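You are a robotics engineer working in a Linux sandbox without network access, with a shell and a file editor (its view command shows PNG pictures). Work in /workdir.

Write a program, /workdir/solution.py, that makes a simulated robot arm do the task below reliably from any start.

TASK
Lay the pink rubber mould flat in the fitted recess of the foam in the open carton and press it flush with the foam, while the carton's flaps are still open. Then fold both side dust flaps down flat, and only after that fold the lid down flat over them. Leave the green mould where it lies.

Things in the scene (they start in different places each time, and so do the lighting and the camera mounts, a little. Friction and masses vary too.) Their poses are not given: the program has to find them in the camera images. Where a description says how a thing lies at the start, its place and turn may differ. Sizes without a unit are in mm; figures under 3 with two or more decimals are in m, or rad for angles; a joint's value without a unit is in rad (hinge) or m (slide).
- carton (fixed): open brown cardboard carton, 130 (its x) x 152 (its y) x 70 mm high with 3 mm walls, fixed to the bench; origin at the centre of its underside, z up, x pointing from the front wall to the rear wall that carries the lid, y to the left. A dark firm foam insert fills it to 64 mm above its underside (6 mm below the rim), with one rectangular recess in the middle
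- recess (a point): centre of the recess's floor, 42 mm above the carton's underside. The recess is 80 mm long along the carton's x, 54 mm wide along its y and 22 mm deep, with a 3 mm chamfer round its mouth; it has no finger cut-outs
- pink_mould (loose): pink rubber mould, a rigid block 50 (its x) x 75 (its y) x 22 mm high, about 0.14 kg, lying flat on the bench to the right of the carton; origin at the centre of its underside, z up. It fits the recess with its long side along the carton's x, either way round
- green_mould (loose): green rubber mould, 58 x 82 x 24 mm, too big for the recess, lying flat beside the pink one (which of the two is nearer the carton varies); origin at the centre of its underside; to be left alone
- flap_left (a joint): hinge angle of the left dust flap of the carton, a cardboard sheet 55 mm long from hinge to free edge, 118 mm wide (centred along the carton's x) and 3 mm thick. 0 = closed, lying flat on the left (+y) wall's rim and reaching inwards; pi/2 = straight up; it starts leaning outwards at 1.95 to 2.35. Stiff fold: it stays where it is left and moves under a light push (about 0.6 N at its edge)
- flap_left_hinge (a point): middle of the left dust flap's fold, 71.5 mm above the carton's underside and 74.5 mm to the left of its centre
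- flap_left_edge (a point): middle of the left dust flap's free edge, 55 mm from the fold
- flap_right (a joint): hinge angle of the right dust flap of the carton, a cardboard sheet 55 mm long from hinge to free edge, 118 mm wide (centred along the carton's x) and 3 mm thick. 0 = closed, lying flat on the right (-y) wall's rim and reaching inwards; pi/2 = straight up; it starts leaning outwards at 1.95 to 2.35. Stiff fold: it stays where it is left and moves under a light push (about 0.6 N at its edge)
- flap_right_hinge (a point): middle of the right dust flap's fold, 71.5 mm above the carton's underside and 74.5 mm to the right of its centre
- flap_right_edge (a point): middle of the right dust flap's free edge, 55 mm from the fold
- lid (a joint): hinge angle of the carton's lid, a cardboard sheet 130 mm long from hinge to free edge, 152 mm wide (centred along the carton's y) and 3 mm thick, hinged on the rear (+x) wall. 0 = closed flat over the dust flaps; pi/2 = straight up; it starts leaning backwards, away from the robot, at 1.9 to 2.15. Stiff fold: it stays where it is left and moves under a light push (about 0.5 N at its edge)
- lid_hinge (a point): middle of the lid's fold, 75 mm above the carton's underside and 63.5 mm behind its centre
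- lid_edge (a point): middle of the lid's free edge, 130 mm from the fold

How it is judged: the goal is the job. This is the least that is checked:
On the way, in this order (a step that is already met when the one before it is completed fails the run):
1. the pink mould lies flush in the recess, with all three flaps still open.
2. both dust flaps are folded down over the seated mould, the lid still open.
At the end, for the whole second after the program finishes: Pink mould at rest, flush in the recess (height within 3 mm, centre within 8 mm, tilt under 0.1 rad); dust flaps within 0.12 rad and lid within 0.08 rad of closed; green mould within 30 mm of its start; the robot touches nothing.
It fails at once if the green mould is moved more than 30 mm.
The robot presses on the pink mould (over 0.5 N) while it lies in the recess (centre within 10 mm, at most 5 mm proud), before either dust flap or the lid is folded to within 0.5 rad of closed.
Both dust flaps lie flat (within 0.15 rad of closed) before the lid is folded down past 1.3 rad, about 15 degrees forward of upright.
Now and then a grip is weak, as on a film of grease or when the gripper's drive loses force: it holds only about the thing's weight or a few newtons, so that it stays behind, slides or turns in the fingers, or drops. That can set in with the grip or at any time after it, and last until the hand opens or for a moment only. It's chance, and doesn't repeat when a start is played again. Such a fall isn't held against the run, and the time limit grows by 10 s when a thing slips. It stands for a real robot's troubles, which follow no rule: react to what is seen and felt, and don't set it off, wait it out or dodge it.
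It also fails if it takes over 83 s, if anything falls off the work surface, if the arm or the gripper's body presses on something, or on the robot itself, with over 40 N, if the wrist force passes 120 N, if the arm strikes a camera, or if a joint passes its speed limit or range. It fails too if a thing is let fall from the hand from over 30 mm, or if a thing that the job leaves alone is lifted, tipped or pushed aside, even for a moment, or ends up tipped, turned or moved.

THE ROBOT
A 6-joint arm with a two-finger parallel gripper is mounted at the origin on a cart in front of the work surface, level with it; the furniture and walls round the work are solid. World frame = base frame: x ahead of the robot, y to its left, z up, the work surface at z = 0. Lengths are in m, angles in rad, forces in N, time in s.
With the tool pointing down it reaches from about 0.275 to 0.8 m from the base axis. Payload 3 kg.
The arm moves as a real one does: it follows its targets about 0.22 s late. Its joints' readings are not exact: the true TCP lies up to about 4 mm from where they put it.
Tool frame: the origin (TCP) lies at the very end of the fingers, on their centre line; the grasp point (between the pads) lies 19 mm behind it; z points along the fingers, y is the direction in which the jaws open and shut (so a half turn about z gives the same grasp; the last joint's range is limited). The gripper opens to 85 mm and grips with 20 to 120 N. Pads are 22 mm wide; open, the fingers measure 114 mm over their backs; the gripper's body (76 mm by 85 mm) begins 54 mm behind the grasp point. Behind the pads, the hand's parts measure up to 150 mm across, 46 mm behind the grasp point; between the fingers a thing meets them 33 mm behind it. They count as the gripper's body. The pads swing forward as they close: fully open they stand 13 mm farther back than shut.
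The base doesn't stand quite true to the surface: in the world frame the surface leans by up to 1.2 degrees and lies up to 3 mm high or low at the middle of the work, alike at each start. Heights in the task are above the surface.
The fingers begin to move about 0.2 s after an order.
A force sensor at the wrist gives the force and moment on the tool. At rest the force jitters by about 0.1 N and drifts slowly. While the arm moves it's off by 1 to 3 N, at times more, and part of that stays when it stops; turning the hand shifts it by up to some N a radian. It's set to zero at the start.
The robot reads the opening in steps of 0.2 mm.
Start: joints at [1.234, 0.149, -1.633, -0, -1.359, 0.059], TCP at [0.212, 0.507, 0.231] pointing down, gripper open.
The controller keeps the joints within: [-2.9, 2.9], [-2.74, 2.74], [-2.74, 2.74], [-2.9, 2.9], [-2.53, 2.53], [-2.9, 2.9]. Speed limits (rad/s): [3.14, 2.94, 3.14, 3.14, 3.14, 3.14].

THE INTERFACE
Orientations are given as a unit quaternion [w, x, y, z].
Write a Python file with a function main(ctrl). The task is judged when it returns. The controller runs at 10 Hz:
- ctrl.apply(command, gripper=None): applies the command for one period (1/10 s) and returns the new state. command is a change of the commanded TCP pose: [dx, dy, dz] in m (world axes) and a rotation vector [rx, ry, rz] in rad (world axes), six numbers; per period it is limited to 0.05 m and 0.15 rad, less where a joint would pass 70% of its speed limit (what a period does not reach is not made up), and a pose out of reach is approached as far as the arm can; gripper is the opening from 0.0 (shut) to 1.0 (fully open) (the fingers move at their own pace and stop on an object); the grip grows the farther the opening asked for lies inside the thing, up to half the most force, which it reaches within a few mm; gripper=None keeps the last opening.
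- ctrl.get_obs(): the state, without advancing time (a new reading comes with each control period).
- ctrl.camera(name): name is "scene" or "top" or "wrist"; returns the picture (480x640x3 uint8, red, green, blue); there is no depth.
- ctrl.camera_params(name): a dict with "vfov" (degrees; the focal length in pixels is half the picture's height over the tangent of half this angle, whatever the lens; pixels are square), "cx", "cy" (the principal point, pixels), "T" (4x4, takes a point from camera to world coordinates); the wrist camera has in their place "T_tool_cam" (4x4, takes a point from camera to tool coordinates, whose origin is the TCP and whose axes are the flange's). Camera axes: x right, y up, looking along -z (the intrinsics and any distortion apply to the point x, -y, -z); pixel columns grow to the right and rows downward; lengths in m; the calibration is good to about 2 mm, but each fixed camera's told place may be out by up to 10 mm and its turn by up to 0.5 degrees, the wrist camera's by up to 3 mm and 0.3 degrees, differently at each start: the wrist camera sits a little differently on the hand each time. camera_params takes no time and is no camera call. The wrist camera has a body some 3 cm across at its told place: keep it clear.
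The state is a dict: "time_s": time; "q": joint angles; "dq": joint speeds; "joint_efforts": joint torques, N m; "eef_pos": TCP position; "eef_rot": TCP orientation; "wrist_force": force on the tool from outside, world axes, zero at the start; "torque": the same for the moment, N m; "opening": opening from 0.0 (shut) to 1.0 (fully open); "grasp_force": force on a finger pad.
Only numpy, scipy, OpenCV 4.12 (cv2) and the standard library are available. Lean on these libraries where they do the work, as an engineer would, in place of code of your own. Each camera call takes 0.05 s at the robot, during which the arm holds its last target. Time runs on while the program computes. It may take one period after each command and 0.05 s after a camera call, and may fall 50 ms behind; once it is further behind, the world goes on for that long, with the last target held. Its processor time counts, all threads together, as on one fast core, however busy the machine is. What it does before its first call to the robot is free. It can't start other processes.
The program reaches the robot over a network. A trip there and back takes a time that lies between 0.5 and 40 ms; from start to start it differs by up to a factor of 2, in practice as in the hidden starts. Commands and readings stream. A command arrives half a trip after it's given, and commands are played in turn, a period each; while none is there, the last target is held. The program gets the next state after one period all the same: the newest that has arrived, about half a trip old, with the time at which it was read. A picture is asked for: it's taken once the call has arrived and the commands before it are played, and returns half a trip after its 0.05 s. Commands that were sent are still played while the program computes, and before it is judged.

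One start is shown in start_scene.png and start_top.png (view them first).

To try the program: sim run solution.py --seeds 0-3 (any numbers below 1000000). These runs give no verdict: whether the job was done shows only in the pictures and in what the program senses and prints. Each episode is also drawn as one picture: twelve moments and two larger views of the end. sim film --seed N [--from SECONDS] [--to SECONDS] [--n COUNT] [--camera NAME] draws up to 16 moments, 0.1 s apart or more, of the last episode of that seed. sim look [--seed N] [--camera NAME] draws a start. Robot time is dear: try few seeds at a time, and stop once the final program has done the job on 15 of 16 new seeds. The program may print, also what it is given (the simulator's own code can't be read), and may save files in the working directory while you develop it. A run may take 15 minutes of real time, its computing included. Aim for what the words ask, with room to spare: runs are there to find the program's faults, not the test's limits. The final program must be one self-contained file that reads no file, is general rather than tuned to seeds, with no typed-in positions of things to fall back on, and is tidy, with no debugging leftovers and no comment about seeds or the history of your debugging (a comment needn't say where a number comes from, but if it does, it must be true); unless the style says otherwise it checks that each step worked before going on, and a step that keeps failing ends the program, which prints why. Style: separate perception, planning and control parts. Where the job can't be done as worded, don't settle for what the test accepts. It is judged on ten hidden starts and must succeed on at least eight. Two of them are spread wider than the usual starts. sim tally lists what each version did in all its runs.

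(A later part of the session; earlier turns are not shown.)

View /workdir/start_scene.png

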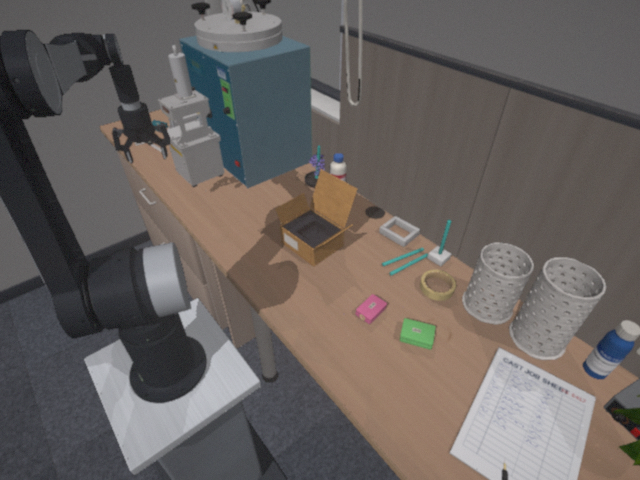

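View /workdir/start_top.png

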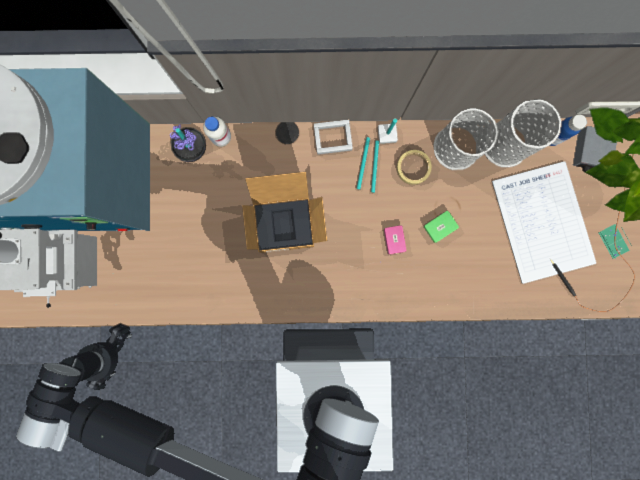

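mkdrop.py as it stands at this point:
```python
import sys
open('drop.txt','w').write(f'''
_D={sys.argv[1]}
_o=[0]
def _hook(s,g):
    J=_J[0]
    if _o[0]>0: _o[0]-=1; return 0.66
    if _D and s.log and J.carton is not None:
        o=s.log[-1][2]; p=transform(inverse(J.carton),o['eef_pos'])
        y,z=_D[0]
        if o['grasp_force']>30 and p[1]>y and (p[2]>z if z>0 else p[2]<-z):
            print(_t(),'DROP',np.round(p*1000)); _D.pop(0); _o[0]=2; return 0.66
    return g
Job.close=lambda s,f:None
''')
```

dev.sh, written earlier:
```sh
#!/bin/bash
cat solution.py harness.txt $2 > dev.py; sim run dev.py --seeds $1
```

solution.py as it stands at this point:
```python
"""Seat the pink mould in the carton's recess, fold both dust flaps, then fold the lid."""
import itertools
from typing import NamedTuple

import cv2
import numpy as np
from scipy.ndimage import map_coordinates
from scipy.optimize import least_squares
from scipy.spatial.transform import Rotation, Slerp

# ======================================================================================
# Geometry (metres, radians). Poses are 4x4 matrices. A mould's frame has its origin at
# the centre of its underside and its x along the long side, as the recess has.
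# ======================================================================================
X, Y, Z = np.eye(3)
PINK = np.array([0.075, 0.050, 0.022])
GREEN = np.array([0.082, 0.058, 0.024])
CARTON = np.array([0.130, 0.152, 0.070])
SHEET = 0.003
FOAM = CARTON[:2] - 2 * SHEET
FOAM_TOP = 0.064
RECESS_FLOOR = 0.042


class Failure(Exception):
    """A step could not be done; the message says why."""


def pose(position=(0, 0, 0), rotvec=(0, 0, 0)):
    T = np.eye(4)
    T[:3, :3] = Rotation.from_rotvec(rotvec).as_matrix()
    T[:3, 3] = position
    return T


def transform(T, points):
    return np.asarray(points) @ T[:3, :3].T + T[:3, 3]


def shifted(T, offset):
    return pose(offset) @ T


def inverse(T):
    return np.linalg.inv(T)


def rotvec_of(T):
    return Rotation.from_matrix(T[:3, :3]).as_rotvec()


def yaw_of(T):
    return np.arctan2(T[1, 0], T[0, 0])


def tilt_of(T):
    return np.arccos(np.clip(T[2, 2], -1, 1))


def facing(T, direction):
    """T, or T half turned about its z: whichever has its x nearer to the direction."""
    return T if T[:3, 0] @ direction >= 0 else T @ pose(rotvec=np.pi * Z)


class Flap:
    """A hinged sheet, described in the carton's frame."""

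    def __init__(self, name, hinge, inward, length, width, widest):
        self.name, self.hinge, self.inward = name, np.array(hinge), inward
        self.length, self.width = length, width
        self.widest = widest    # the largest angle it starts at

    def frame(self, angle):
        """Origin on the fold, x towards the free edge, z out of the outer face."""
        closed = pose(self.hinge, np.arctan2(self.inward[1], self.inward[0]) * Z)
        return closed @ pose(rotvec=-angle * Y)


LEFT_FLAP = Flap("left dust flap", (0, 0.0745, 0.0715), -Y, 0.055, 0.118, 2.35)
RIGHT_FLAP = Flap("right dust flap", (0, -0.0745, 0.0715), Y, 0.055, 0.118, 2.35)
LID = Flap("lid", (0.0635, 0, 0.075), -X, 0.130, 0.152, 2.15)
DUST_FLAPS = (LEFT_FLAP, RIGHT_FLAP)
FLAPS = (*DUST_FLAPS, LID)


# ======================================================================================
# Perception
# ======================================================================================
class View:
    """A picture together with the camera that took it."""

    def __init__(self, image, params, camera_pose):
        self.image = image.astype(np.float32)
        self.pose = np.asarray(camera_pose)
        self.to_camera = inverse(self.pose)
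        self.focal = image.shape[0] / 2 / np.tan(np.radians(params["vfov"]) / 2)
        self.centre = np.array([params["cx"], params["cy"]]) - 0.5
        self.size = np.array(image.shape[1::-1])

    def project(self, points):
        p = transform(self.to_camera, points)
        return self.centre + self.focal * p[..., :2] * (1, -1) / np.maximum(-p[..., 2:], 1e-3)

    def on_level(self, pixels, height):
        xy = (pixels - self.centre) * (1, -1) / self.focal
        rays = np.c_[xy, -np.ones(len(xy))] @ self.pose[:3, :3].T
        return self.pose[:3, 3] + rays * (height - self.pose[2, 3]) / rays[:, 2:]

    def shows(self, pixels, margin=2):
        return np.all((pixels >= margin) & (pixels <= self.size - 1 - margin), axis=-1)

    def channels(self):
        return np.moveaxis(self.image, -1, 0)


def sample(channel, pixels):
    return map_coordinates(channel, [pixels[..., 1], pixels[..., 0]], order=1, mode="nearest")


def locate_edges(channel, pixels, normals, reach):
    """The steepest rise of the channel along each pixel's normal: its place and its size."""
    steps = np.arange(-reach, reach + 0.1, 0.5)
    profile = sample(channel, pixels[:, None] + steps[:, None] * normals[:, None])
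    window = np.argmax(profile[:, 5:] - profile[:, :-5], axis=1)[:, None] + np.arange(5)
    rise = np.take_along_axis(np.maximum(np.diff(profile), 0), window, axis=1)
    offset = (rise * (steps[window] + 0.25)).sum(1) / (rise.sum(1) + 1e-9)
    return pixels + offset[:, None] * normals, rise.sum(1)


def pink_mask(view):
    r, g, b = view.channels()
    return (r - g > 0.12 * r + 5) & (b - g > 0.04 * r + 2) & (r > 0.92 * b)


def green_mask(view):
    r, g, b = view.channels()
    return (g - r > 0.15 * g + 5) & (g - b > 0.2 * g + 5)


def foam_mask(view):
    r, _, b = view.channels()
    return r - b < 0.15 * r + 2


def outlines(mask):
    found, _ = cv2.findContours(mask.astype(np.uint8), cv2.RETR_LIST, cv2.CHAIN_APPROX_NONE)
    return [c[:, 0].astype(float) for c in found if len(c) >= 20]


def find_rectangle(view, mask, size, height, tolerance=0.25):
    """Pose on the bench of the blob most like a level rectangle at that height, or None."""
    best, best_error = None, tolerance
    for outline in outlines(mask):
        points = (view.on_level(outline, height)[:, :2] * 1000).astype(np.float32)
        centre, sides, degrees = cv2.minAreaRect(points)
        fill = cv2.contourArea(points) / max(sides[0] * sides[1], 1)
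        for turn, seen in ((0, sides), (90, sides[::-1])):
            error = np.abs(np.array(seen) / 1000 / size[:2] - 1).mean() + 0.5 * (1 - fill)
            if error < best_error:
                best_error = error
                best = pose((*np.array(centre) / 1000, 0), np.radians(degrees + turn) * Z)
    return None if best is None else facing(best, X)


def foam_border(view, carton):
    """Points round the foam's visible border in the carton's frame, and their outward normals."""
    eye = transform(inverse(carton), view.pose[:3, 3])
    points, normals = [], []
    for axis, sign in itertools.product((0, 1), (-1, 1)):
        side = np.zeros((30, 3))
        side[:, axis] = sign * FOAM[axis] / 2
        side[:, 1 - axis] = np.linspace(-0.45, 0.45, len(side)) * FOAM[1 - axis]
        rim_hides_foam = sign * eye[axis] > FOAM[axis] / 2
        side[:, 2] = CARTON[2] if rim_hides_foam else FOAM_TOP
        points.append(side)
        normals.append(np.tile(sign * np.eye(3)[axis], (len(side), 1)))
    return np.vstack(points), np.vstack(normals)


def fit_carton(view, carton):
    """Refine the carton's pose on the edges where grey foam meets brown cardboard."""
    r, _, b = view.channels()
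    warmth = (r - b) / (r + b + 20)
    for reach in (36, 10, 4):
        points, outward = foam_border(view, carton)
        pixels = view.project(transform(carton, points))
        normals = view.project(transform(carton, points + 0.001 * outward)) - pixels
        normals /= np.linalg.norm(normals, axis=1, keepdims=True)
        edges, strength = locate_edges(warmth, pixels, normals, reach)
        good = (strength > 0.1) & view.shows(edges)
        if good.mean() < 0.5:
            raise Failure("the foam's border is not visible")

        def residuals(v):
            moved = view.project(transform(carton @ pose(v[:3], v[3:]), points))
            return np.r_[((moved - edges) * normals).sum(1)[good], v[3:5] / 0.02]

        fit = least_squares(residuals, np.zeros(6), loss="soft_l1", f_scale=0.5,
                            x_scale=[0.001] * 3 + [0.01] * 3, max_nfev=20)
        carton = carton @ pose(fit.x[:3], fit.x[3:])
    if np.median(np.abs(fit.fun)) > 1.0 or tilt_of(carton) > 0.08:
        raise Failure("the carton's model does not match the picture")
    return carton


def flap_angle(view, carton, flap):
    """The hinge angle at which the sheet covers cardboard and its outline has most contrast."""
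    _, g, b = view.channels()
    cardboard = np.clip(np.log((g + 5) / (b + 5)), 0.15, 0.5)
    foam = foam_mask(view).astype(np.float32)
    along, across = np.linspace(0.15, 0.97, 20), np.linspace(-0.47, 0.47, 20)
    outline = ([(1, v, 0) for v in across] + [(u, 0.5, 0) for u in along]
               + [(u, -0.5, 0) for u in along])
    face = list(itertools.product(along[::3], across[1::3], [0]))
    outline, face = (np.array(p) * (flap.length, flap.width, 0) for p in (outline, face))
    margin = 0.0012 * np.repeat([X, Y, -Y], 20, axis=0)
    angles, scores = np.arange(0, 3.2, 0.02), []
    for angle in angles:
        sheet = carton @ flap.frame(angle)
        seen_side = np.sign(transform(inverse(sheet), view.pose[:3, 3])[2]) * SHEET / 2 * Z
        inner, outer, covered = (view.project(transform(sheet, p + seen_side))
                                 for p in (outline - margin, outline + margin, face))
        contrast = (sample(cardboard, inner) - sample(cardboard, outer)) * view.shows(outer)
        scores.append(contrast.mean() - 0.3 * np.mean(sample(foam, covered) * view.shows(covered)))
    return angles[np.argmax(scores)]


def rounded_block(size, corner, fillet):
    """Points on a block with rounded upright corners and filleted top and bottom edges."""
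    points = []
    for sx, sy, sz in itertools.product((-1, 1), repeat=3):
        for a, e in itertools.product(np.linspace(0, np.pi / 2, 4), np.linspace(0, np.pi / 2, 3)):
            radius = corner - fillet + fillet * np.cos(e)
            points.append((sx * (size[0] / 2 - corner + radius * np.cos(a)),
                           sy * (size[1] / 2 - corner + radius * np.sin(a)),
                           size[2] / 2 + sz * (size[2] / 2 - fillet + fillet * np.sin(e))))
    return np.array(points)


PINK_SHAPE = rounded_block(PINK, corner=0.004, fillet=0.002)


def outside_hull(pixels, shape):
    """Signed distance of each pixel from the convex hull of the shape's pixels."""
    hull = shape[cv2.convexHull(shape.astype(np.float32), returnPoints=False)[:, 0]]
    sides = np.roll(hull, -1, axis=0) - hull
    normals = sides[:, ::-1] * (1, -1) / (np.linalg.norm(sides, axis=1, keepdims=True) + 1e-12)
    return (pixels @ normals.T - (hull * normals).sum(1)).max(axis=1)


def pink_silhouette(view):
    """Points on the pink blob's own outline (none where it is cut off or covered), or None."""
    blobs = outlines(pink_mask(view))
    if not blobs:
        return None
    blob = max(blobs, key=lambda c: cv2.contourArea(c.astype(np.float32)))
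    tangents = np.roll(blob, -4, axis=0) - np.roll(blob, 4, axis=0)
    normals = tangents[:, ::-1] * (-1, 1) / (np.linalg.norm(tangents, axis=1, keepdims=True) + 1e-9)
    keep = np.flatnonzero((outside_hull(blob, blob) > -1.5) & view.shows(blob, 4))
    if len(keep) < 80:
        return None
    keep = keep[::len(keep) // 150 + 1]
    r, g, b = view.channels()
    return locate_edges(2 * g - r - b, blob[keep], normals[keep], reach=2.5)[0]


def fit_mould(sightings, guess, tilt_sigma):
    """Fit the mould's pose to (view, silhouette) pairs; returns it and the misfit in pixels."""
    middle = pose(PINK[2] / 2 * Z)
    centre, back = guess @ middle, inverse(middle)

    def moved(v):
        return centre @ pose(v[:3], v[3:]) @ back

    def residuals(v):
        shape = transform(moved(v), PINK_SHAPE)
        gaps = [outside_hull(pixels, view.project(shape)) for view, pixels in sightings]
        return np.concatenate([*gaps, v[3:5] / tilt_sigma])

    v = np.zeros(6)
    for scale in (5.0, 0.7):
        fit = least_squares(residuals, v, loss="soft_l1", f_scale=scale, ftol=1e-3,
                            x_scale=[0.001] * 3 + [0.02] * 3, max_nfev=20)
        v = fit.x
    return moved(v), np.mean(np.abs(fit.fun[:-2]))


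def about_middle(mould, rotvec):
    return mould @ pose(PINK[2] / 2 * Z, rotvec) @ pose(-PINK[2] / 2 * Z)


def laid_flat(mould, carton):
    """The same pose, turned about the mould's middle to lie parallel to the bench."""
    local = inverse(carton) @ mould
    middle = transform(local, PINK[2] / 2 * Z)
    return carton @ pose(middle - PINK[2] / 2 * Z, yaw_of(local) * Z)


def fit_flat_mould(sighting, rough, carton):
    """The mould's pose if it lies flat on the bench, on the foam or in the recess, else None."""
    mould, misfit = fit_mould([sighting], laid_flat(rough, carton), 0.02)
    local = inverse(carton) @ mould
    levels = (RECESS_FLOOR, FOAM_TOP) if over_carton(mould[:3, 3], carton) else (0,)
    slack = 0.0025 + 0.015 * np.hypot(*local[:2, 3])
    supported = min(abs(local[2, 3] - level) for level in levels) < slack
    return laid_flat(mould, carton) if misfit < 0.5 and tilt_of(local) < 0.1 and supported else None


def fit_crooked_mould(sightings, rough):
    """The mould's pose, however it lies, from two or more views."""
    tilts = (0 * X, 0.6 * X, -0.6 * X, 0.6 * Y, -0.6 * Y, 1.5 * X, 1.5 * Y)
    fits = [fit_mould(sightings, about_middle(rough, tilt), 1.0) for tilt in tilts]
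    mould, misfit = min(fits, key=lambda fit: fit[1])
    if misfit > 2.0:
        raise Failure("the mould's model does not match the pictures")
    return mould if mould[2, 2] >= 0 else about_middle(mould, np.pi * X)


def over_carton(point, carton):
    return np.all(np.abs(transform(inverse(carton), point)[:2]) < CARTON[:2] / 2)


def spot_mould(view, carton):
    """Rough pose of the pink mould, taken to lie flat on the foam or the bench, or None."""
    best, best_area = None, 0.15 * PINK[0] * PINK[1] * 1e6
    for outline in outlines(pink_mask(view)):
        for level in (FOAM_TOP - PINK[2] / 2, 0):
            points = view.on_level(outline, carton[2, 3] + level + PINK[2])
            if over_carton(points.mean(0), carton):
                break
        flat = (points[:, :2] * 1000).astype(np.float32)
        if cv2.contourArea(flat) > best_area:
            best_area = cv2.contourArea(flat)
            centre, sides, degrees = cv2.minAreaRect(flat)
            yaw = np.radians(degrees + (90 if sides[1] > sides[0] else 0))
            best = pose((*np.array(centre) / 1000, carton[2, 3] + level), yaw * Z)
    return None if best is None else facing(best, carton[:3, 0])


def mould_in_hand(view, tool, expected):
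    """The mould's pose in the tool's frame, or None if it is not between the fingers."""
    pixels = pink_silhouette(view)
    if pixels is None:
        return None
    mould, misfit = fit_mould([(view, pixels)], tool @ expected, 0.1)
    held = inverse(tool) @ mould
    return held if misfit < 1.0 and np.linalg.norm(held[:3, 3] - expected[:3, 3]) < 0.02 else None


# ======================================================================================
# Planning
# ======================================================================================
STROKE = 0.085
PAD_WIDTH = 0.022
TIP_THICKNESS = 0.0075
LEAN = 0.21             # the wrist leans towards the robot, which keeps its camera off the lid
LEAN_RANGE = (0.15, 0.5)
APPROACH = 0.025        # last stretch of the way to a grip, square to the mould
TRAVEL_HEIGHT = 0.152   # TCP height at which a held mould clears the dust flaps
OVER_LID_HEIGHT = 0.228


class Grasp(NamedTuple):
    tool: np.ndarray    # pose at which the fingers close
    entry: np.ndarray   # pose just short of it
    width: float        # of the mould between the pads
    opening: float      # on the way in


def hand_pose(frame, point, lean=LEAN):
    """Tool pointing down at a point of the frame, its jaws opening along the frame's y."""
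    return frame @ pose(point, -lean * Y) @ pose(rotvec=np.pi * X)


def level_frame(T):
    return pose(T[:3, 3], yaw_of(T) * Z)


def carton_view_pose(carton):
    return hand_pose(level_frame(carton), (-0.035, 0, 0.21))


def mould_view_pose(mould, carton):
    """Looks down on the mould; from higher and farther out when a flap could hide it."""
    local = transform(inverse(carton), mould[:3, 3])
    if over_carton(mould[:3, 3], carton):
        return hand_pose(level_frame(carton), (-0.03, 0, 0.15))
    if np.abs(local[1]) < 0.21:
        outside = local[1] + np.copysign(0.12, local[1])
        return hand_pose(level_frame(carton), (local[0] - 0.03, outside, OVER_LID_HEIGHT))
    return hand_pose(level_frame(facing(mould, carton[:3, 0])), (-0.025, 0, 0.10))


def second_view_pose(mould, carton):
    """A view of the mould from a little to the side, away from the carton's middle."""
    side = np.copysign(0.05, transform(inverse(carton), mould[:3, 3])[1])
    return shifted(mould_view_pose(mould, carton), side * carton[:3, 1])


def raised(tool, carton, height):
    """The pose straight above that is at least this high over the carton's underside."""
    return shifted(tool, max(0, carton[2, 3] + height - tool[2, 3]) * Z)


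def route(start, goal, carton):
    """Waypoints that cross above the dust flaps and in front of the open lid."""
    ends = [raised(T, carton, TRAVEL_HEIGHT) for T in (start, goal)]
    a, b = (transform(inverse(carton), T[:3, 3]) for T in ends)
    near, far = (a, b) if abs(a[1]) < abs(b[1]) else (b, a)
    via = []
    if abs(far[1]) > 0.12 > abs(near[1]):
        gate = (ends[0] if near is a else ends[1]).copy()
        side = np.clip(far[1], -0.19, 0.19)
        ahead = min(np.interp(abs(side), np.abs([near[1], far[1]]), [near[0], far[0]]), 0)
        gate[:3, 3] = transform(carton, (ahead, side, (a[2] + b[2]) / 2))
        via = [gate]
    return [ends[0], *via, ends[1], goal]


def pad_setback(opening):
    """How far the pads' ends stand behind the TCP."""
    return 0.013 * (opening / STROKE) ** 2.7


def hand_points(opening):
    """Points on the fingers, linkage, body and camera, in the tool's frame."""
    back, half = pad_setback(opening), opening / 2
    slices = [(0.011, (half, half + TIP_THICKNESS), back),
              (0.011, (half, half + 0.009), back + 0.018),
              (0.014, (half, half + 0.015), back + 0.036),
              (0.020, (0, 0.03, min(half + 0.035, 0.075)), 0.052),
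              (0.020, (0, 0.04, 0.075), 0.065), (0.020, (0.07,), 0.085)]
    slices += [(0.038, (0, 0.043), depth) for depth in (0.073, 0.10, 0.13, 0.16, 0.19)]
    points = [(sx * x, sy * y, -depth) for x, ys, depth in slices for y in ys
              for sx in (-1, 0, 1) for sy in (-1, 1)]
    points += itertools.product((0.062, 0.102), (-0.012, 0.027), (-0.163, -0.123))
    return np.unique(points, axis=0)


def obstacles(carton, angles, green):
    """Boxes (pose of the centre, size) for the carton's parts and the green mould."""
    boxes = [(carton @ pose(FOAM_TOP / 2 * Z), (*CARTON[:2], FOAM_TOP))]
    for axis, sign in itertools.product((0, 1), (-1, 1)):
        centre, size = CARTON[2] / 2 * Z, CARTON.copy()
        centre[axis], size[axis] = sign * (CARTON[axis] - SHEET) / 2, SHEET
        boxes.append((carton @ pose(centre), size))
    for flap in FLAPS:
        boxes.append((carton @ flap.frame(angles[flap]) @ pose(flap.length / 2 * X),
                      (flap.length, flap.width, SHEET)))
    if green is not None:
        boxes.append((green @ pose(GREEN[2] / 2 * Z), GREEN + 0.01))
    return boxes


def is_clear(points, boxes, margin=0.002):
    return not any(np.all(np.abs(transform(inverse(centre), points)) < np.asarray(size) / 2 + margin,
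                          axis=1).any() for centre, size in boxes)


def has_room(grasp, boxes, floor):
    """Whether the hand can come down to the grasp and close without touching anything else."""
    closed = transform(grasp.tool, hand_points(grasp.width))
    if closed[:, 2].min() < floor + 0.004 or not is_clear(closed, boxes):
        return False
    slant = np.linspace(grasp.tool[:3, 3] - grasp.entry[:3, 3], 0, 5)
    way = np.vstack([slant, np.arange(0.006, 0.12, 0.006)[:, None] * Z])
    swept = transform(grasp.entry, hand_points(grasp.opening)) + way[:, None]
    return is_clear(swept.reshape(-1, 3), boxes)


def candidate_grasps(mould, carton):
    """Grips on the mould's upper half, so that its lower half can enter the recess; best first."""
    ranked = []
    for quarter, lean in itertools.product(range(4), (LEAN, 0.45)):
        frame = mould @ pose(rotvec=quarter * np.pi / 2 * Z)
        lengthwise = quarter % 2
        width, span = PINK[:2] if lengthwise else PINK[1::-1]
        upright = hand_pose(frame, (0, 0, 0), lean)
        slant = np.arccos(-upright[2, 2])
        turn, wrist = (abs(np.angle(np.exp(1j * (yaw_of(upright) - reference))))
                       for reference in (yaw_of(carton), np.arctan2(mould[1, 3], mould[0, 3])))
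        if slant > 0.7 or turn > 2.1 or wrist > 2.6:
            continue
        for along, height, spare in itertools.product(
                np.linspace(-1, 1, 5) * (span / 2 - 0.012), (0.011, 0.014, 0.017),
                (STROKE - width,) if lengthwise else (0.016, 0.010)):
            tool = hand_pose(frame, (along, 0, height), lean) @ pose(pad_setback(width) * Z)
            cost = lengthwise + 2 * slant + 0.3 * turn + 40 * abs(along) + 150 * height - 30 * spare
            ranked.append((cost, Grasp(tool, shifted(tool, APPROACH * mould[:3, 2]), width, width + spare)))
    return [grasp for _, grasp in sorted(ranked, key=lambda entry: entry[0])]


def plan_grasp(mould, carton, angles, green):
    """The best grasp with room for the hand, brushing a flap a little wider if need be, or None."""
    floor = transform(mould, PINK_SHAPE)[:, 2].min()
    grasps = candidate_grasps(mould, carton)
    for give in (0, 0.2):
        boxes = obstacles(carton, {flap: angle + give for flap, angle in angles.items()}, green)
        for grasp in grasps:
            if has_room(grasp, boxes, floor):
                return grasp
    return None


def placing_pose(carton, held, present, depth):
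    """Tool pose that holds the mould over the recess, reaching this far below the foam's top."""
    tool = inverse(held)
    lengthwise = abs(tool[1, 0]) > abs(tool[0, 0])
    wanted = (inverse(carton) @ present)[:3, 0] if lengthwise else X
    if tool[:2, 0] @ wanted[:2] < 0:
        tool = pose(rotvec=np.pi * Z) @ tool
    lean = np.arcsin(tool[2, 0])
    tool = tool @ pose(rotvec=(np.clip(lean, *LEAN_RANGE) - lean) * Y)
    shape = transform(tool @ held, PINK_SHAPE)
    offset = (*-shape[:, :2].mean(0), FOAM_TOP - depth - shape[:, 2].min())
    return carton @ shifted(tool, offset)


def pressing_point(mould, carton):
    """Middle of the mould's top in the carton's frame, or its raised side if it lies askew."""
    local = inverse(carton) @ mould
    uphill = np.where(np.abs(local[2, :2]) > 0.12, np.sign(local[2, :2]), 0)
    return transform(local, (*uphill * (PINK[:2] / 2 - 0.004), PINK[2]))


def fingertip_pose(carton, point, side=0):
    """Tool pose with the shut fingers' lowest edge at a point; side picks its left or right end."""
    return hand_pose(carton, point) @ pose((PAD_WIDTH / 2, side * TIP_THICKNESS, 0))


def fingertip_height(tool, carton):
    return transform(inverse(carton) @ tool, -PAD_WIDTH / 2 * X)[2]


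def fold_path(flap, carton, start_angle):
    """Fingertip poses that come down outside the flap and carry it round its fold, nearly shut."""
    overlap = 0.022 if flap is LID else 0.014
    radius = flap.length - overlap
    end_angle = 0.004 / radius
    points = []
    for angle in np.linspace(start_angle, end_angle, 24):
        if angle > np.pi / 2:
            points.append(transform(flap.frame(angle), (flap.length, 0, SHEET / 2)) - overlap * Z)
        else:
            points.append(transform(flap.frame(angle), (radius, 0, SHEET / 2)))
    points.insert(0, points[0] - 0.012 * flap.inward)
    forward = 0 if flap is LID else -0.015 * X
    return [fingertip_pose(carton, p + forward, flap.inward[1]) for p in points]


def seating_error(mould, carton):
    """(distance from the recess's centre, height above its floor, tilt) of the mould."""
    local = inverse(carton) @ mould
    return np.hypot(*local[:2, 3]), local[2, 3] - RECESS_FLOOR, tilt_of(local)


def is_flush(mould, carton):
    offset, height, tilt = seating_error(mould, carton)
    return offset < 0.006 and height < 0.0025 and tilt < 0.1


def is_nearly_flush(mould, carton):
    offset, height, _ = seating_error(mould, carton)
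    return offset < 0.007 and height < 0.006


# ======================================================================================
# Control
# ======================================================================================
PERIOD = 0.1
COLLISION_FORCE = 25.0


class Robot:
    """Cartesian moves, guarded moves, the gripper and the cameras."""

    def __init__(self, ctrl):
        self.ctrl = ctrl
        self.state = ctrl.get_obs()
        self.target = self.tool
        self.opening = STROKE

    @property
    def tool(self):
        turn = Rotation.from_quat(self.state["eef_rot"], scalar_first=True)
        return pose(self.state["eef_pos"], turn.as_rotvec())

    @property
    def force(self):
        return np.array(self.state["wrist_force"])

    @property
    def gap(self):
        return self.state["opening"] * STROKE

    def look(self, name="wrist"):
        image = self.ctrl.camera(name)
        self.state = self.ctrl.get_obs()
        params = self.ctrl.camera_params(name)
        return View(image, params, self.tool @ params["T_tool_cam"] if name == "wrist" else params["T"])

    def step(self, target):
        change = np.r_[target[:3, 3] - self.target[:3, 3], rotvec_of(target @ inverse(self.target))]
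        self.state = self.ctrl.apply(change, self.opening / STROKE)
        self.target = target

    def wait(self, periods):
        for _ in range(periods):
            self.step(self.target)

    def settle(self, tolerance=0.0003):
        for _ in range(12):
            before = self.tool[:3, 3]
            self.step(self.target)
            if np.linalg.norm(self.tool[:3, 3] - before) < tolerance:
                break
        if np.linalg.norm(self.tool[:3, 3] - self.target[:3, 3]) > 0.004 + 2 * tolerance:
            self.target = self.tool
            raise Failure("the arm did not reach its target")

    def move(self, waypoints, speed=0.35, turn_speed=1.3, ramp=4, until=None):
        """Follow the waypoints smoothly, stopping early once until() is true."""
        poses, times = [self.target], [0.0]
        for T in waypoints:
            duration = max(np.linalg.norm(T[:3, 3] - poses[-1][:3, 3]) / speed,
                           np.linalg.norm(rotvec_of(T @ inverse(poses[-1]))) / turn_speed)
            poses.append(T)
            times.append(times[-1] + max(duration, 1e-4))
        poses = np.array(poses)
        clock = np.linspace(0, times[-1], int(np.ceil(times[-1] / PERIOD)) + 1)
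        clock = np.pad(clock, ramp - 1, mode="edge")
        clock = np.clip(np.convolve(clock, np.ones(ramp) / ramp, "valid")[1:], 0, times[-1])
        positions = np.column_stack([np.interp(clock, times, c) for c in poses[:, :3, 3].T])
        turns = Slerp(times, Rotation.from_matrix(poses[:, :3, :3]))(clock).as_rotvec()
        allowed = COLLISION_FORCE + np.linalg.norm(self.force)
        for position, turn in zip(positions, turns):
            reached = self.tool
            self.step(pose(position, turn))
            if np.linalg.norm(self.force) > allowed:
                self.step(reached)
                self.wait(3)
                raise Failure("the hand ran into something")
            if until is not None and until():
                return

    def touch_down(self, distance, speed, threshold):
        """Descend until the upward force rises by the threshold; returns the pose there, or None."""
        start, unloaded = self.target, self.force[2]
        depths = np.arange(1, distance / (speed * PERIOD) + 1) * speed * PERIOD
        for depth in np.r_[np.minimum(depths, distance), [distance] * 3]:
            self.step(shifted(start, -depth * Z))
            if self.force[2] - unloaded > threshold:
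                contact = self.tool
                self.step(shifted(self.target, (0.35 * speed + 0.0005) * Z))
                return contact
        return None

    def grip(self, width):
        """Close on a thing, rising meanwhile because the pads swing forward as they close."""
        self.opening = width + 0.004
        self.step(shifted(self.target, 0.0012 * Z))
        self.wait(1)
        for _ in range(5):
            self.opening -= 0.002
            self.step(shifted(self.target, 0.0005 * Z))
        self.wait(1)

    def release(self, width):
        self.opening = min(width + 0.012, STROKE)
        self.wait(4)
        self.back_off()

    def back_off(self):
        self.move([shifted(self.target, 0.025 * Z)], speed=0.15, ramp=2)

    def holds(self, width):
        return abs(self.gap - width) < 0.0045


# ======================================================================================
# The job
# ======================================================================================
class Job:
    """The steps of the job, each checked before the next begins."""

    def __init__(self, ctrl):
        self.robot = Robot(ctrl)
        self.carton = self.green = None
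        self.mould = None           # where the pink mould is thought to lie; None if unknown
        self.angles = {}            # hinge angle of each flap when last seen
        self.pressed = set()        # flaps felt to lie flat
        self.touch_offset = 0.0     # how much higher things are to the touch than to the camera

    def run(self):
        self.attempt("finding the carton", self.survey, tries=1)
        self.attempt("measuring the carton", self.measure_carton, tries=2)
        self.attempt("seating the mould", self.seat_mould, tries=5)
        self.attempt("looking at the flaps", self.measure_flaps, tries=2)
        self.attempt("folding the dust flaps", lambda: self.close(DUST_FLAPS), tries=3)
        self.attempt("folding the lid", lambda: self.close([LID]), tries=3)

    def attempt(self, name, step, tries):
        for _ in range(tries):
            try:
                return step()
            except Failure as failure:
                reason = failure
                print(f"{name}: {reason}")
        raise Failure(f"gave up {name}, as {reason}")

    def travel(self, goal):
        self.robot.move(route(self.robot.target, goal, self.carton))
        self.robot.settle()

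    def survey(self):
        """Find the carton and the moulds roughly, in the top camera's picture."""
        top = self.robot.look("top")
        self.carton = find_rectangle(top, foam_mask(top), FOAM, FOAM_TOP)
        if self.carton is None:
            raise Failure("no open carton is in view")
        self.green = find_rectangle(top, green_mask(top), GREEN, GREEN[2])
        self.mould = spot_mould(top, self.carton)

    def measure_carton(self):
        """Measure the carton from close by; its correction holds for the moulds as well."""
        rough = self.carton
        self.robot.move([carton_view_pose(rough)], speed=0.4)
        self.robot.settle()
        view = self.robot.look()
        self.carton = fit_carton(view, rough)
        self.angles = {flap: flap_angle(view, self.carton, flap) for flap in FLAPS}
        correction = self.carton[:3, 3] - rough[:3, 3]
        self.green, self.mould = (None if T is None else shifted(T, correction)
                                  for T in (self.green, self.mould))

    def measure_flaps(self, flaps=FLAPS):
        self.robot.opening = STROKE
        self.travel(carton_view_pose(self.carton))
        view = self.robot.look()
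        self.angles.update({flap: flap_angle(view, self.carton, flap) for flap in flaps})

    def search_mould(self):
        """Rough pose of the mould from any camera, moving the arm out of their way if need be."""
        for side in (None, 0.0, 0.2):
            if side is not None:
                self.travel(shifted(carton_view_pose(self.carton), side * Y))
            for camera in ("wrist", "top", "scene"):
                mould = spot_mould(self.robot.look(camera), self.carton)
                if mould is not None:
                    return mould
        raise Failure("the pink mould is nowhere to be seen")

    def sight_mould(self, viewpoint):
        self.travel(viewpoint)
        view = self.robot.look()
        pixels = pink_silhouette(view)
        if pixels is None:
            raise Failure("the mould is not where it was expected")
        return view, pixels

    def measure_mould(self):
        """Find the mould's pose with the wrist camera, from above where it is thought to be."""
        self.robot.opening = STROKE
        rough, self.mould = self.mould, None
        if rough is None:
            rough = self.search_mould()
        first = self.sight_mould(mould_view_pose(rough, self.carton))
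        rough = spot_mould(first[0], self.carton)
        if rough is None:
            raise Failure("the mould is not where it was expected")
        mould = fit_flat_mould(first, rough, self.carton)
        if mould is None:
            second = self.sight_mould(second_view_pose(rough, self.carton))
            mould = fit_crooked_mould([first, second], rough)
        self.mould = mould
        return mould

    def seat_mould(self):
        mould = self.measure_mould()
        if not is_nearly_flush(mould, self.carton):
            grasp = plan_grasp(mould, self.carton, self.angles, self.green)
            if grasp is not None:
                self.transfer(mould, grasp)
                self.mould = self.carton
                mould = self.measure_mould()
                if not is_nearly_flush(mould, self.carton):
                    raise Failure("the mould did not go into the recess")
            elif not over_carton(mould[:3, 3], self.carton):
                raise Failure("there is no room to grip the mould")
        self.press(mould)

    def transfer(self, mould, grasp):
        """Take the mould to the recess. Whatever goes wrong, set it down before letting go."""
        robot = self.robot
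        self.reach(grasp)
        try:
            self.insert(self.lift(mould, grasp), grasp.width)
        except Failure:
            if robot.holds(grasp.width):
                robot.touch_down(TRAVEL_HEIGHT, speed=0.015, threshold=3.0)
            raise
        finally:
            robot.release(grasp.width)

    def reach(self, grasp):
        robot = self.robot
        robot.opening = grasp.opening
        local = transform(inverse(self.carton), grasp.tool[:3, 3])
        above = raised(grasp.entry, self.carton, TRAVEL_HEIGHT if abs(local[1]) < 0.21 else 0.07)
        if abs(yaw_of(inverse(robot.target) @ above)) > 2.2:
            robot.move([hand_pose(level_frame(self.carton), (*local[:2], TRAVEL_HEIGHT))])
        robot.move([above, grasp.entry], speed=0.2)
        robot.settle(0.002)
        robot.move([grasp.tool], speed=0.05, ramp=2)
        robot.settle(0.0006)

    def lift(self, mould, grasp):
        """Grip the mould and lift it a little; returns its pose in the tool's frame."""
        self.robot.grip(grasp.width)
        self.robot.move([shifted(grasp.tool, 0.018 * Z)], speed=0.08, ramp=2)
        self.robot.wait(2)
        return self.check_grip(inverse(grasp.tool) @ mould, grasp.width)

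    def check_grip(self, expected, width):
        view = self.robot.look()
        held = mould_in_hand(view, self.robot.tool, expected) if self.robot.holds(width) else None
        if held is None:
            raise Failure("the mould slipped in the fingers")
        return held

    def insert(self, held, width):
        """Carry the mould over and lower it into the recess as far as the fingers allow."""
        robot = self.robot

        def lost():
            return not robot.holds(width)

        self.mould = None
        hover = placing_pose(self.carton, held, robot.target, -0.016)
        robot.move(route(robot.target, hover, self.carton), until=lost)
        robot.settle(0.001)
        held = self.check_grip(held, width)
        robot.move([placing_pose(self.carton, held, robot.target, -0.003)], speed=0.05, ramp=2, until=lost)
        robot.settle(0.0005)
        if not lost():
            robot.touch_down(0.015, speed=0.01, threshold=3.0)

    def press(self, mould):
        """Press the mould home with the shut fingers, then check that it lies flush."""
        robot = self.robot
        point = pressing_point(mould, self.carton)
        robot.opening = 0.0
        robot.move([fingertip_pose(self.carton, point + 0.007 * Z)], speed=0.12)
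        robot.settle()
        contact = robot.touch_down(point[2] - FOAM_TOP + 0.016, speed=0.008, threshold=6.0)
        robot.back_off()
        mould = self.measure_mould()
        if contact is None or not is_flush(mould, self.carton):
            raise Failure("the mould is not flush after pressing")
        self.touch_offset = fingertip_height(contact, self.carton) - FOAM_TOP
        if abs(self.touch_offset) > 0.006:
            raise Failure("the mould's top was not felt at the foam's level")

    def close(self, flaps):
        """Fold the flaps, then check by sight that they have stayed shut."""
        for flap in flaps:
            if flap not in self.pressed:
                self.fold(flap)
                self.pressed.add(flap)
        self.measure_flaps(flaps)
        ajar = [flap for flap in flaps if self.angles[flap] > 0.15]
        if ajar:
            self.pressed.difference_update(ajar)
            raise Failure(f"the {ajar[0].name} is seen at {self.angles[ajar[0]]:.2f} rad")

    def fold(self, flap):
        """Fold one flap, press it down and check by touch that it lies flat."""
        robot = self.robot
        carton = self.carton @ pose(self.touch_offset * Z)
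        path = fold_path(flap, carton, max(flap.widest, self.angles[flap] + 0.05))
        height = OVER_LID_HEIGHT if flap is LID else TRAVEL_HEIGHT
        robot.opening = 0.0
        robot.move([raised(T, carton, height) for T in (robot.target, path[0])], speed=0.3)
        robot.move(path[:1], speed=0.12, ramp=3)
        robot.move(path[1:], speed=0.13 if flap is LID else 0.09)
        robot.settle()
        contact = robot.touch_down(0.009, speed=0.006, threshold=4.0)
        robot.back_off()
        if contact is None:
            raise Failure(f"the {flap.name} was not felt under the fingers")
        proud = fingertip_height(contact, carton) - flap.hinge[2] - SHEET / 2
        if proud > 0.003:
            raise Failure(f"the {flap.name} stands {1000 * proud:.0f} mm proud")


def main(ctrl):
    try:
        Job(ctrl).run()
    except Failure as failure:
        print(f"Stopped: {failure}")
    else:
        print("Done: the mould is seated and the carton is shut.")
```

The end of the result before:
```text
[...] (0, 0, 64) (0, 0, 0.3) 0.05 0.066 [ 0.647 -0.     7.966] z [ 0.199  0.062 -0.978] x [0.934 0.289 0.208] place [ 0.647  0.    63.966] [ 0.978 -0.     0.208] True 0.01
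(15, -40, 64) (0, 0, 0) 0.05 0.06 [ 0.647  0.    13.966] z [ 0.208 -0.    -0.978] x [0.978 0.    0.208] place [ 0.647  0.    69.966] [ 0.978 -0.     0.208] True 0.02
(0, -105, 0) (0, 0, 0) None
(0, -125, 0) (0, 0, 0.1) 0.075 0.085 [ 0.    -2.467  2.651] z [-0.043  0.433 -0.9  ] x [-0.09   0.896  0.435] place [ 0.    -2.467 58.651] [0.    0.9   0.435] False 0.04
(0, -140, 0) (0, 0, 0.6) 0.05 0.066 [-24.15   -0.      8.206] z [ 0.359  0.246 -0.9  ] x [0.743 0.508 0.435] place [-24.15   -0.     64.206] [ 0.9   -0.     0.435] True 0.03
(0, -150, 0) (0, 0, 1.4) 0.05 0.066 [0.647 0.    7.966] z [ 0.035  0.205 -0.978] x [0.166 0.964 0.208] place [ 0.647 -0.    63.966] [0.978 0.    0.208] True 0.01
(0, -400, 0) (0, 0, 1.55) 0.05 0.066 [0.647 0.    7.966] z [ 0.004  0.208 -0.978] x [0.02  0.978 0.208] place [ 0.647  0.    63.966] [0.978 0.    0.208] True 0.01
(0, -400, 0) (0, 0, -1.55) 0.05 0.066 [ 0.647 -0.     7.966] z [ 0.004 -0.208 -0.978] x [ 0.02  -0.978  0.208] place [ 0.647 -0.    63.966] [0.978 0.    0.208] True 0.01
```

```bash
cd /workdir; sed -i 's/slack = 0.0025 + 0.015/slack = 0.0035 + 0.015/' solution.py
python3 mkdrop.py "[(-.12,.14)]"; ./dev.sh 4 drop.txt; python3 mkdrop.py "[(-.19,.14)]"; ./dev.sh 5 drop.txt;  python3 mkdrop.py "[(-.26,.13),(-.07,.13)]"; ./dev.sh 6 drop.txt
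```

```text
seed 4: ran (56.12 s, 1.47 s of it while the program computed)
  peaks (forces smoothed over 0.04 s; joint_speed as a share of its limit): {'wrist_N': 22.68, 'joint_speed': 0.62}
  printed:
      2.4 fit_carton [[504.2 218.7  -0.3] [-0.004  0.018 -0.202]]
      2.4 flap_angle 2.3000
      2.4 flap_angle 2.3600
      2.4 flap_angle 2.0400
      5.2 fit_flat_mould [[ 137.  -436.6   -4.7] [ 0.     0.    -0.369]]
      5.2 plan_grasp [[ 551.4 -236.9    3.2] [ 2.939 -0.861  0.284]] 0.0500 0.0660
      8.7 mould_in_hand [[-1.8 -0.8  6.7] [-3.121  0.    -0.323]]
     10.6 DROP [   4. -100.  159.]
    seating the mould: the mould slipped in the fingers
     13.5 fit_flat_mould None
     14.7 fit_crooked_mould [[-1.1 -6.8 53. ] [-0.43   0.007 -0.004]]
     14.7 plan_grasp [[501.4 205.5  58.9] [-2.419 -1.962  0.005]] 0.0750 0.0850
     19.6 mould_in_hand [[ 9.8  3.9 -0. ] [1.903 1.774 0.34 ]]
     21.4 mould_in_hand [[ 6.9  2.3 -2.3] [1.867 1.875 0.512]]
     26.0 fit_flat_mould None
     27.2 fit_crooked_mould [[-3.8 -5.4 50.9] [-0.472 -0.03  -0.02 ]]
    seating the mould: the mould did not go into the recess
     28.6 fit_flat_mould None
     29.7 fit_crooked_mould [[-3.5 -4.9 48.9] [-0.445 -0.031 -0.019]]
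     29.7 plan_grasp [[499.5 210.5  60.4] [2.435 1.964 0.016]] 0.0750 0.0850
    seating the mould: the mould slipped in the fingers
     38.0 fit_flat_mould None
     39.2 fit_crooked_mould [[-3.6 -4.7 47.9] [-0.43  -0.022 -0.012]]
     45.4 fit_flat_mould None
     46.6 fit_crooked_mould [[-3.8 -5.1 49.3] [-0.458 -0.022 -0.02 ]]
    seating the mould: the mould is not flush after pressing
     48.0 fit_flat_mould None
     49.2 fit_crooked_mould [[-3.9 -6.5 53.6] [-0.52  -0.036 -0.027]]
     49.2 plan_grasp [[498.5 207.   60.2] [ 2.399  1.923 -0.067]] 0.0750 0.0850
    seating the mould: the mould slipped in the fingers
    Stopped: gave up seating the mould, as the mould slipped in the fingers
    tag 23592 t  54.7 qmin [-0.32 -0.18 -2.08 -0.18 -1.36 -1.56] qmax [ 1.23  0.39 -1.63  0.62 -0.7   0.89] Fmax 23.6 at 7.9917
seed 4 drawn, picture: /workdir/pics/film_8_4.png
1 run
seed 5: ran (33.47 s, 0.24 s of it while the program computed)
  peaks (forces smoothed over 0.04 s; joint_speed as a share of its limit): {'wrist_N': 28.35, 'joint_speed': 0.55}
  printed:
      2.3 fit_carton [[433.3 240.2   2.4] [-0.006  0.018 -0.106]]
      2.3 flap_angle 2.3800
      2.3 flap_angle 2.3400
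      2.3 flap_angle 2.1400
      5.5 fit_flat_mould [[  85.5 -490.2   -6.5] [-0.    -0.     0.501]]
      5.5 plan_grasp [[ 467.2 -256.     5.9] [-3.028 -0.607 -0.289]] 0.0500 0.0660
      9.2 mould_in_hand [[-2.1 -0.1  6.7] [-3.12  -0.004 -0.32 ]]
     10.9 DROP [   8. -182.  158.]
    seating the mould: the mould slipped in the fingers
     14.0 fit_flat_mould [[  3.3 -44.5  60.2] [ 0.     0.    -0.087]]
     14.0 plan_grasp [[433.4 197.8  64.7] [-2.312 -1.901 -0.217]] 0.0750 0.0850
     18.6 mould_in_hand [[-1.3 -0.   1.9] [2.111 2.107 0.205]]
     20.1 mould_in_hand [[-1.3 -0.1  1.8] [2.111 2.11  0.208]]
     26.1 fit_flat_mould [[-0.9 -0.2 39.8] [-0.     0.    -0.026]]
     30.8 fit_flat_mould [[-1.2 -0.8 39.9] [-0.    -0.    -0.012]]
     30.8 fingertip_height 0.0629
     32.1 flap_angle 2.3800
     32.1 flap_angle 2.3400
     32.1 flap_angle 2.1400
    Done: the mould is seated and the carton is shut.
    tag 85923 t  32.1 qmin [-0.59 -0.36 -2.22 -0.18 -1.36 -1.14] qmax [ 1.23  0.3  -1.63  0.23 -0.79  0.9 ] Fmax 20.7 at 17.9167
seed 5 drawn, picture: /workdir/pics/film_9_5.png
1 run
seed 6: ran (29.81 s, 0.2 s of it while the program computed)
  peaks (forces smoothed over 0.04 s; joint_speed as a share of its limit): {'wrist_N': 24.48, 'joint_speed': 0.27}
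  printed:
      2.4 fit_carton [[481.8 148.2   4.1] [-0.001  0.019 -0.057]]
      2.4 flap_angle 2.3800
      2.4 flap_angle 2.3200
      2.4 flap_angle 2.1400
      5.1 fit_flat_mould [[  80.5 -424.7   -3. ] [ 0.     0.    -0.584]]
      5.1 plan_grasp [[ 538.5 -280.8    8.2] [ 2.901 -0.961  0.278]] 0.0500 0.0660
      8.7 mould_in_hand [[-2.7  0.3  8.1] [-3.12  -0.007 -0.269]]
     10.1 DROP [  19. -235.  159.]
    seating the mould: the mould slipped in the fingers
     14.0 fit_flat_mould [[  10.3 -215.7   -1.9] [ 0.    -0.    -0.263]]
     14.0 plan_grasp [[480.5 -67.9  10.3] [ 3.051 -0.492  0.292]] 0.0500 0.0660
     17.5 mould_in_hand [[-2.2  0.4  8.2] [-3.115 -0.004 -0.276]]
     18.9 DROP [  3. -45. 156.]
    seating the mould: the mould slipped in the fingers
     22.1 fit_flat_mould [[ 0.8 -1.3 41. ] [-0.     0.     0.009]]
     27.1 fit_flat_mould [[ 0.4 -1.6 40.8] [-0.    -0.     0.005]]
     27.1 fingertip_height 0.0602
     28.4 flap_angle 2.3800
     28.4 flap_angle 2.4800
     28.4 flap_angle 2.1400
    Done: the mould is seated and the carton is shut.
    tag 46693 t  28.4 qmin [-0.4  -0.22 -2.21 -0.12 -1.36  0.06] qmax [ 1.23  0.4  -1.63  0.   -0.66  0.57] Fmax 24.8 at 25.45
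seed 6 drawn, picture: /workdir/pics/film_10_6.png
1 run
```

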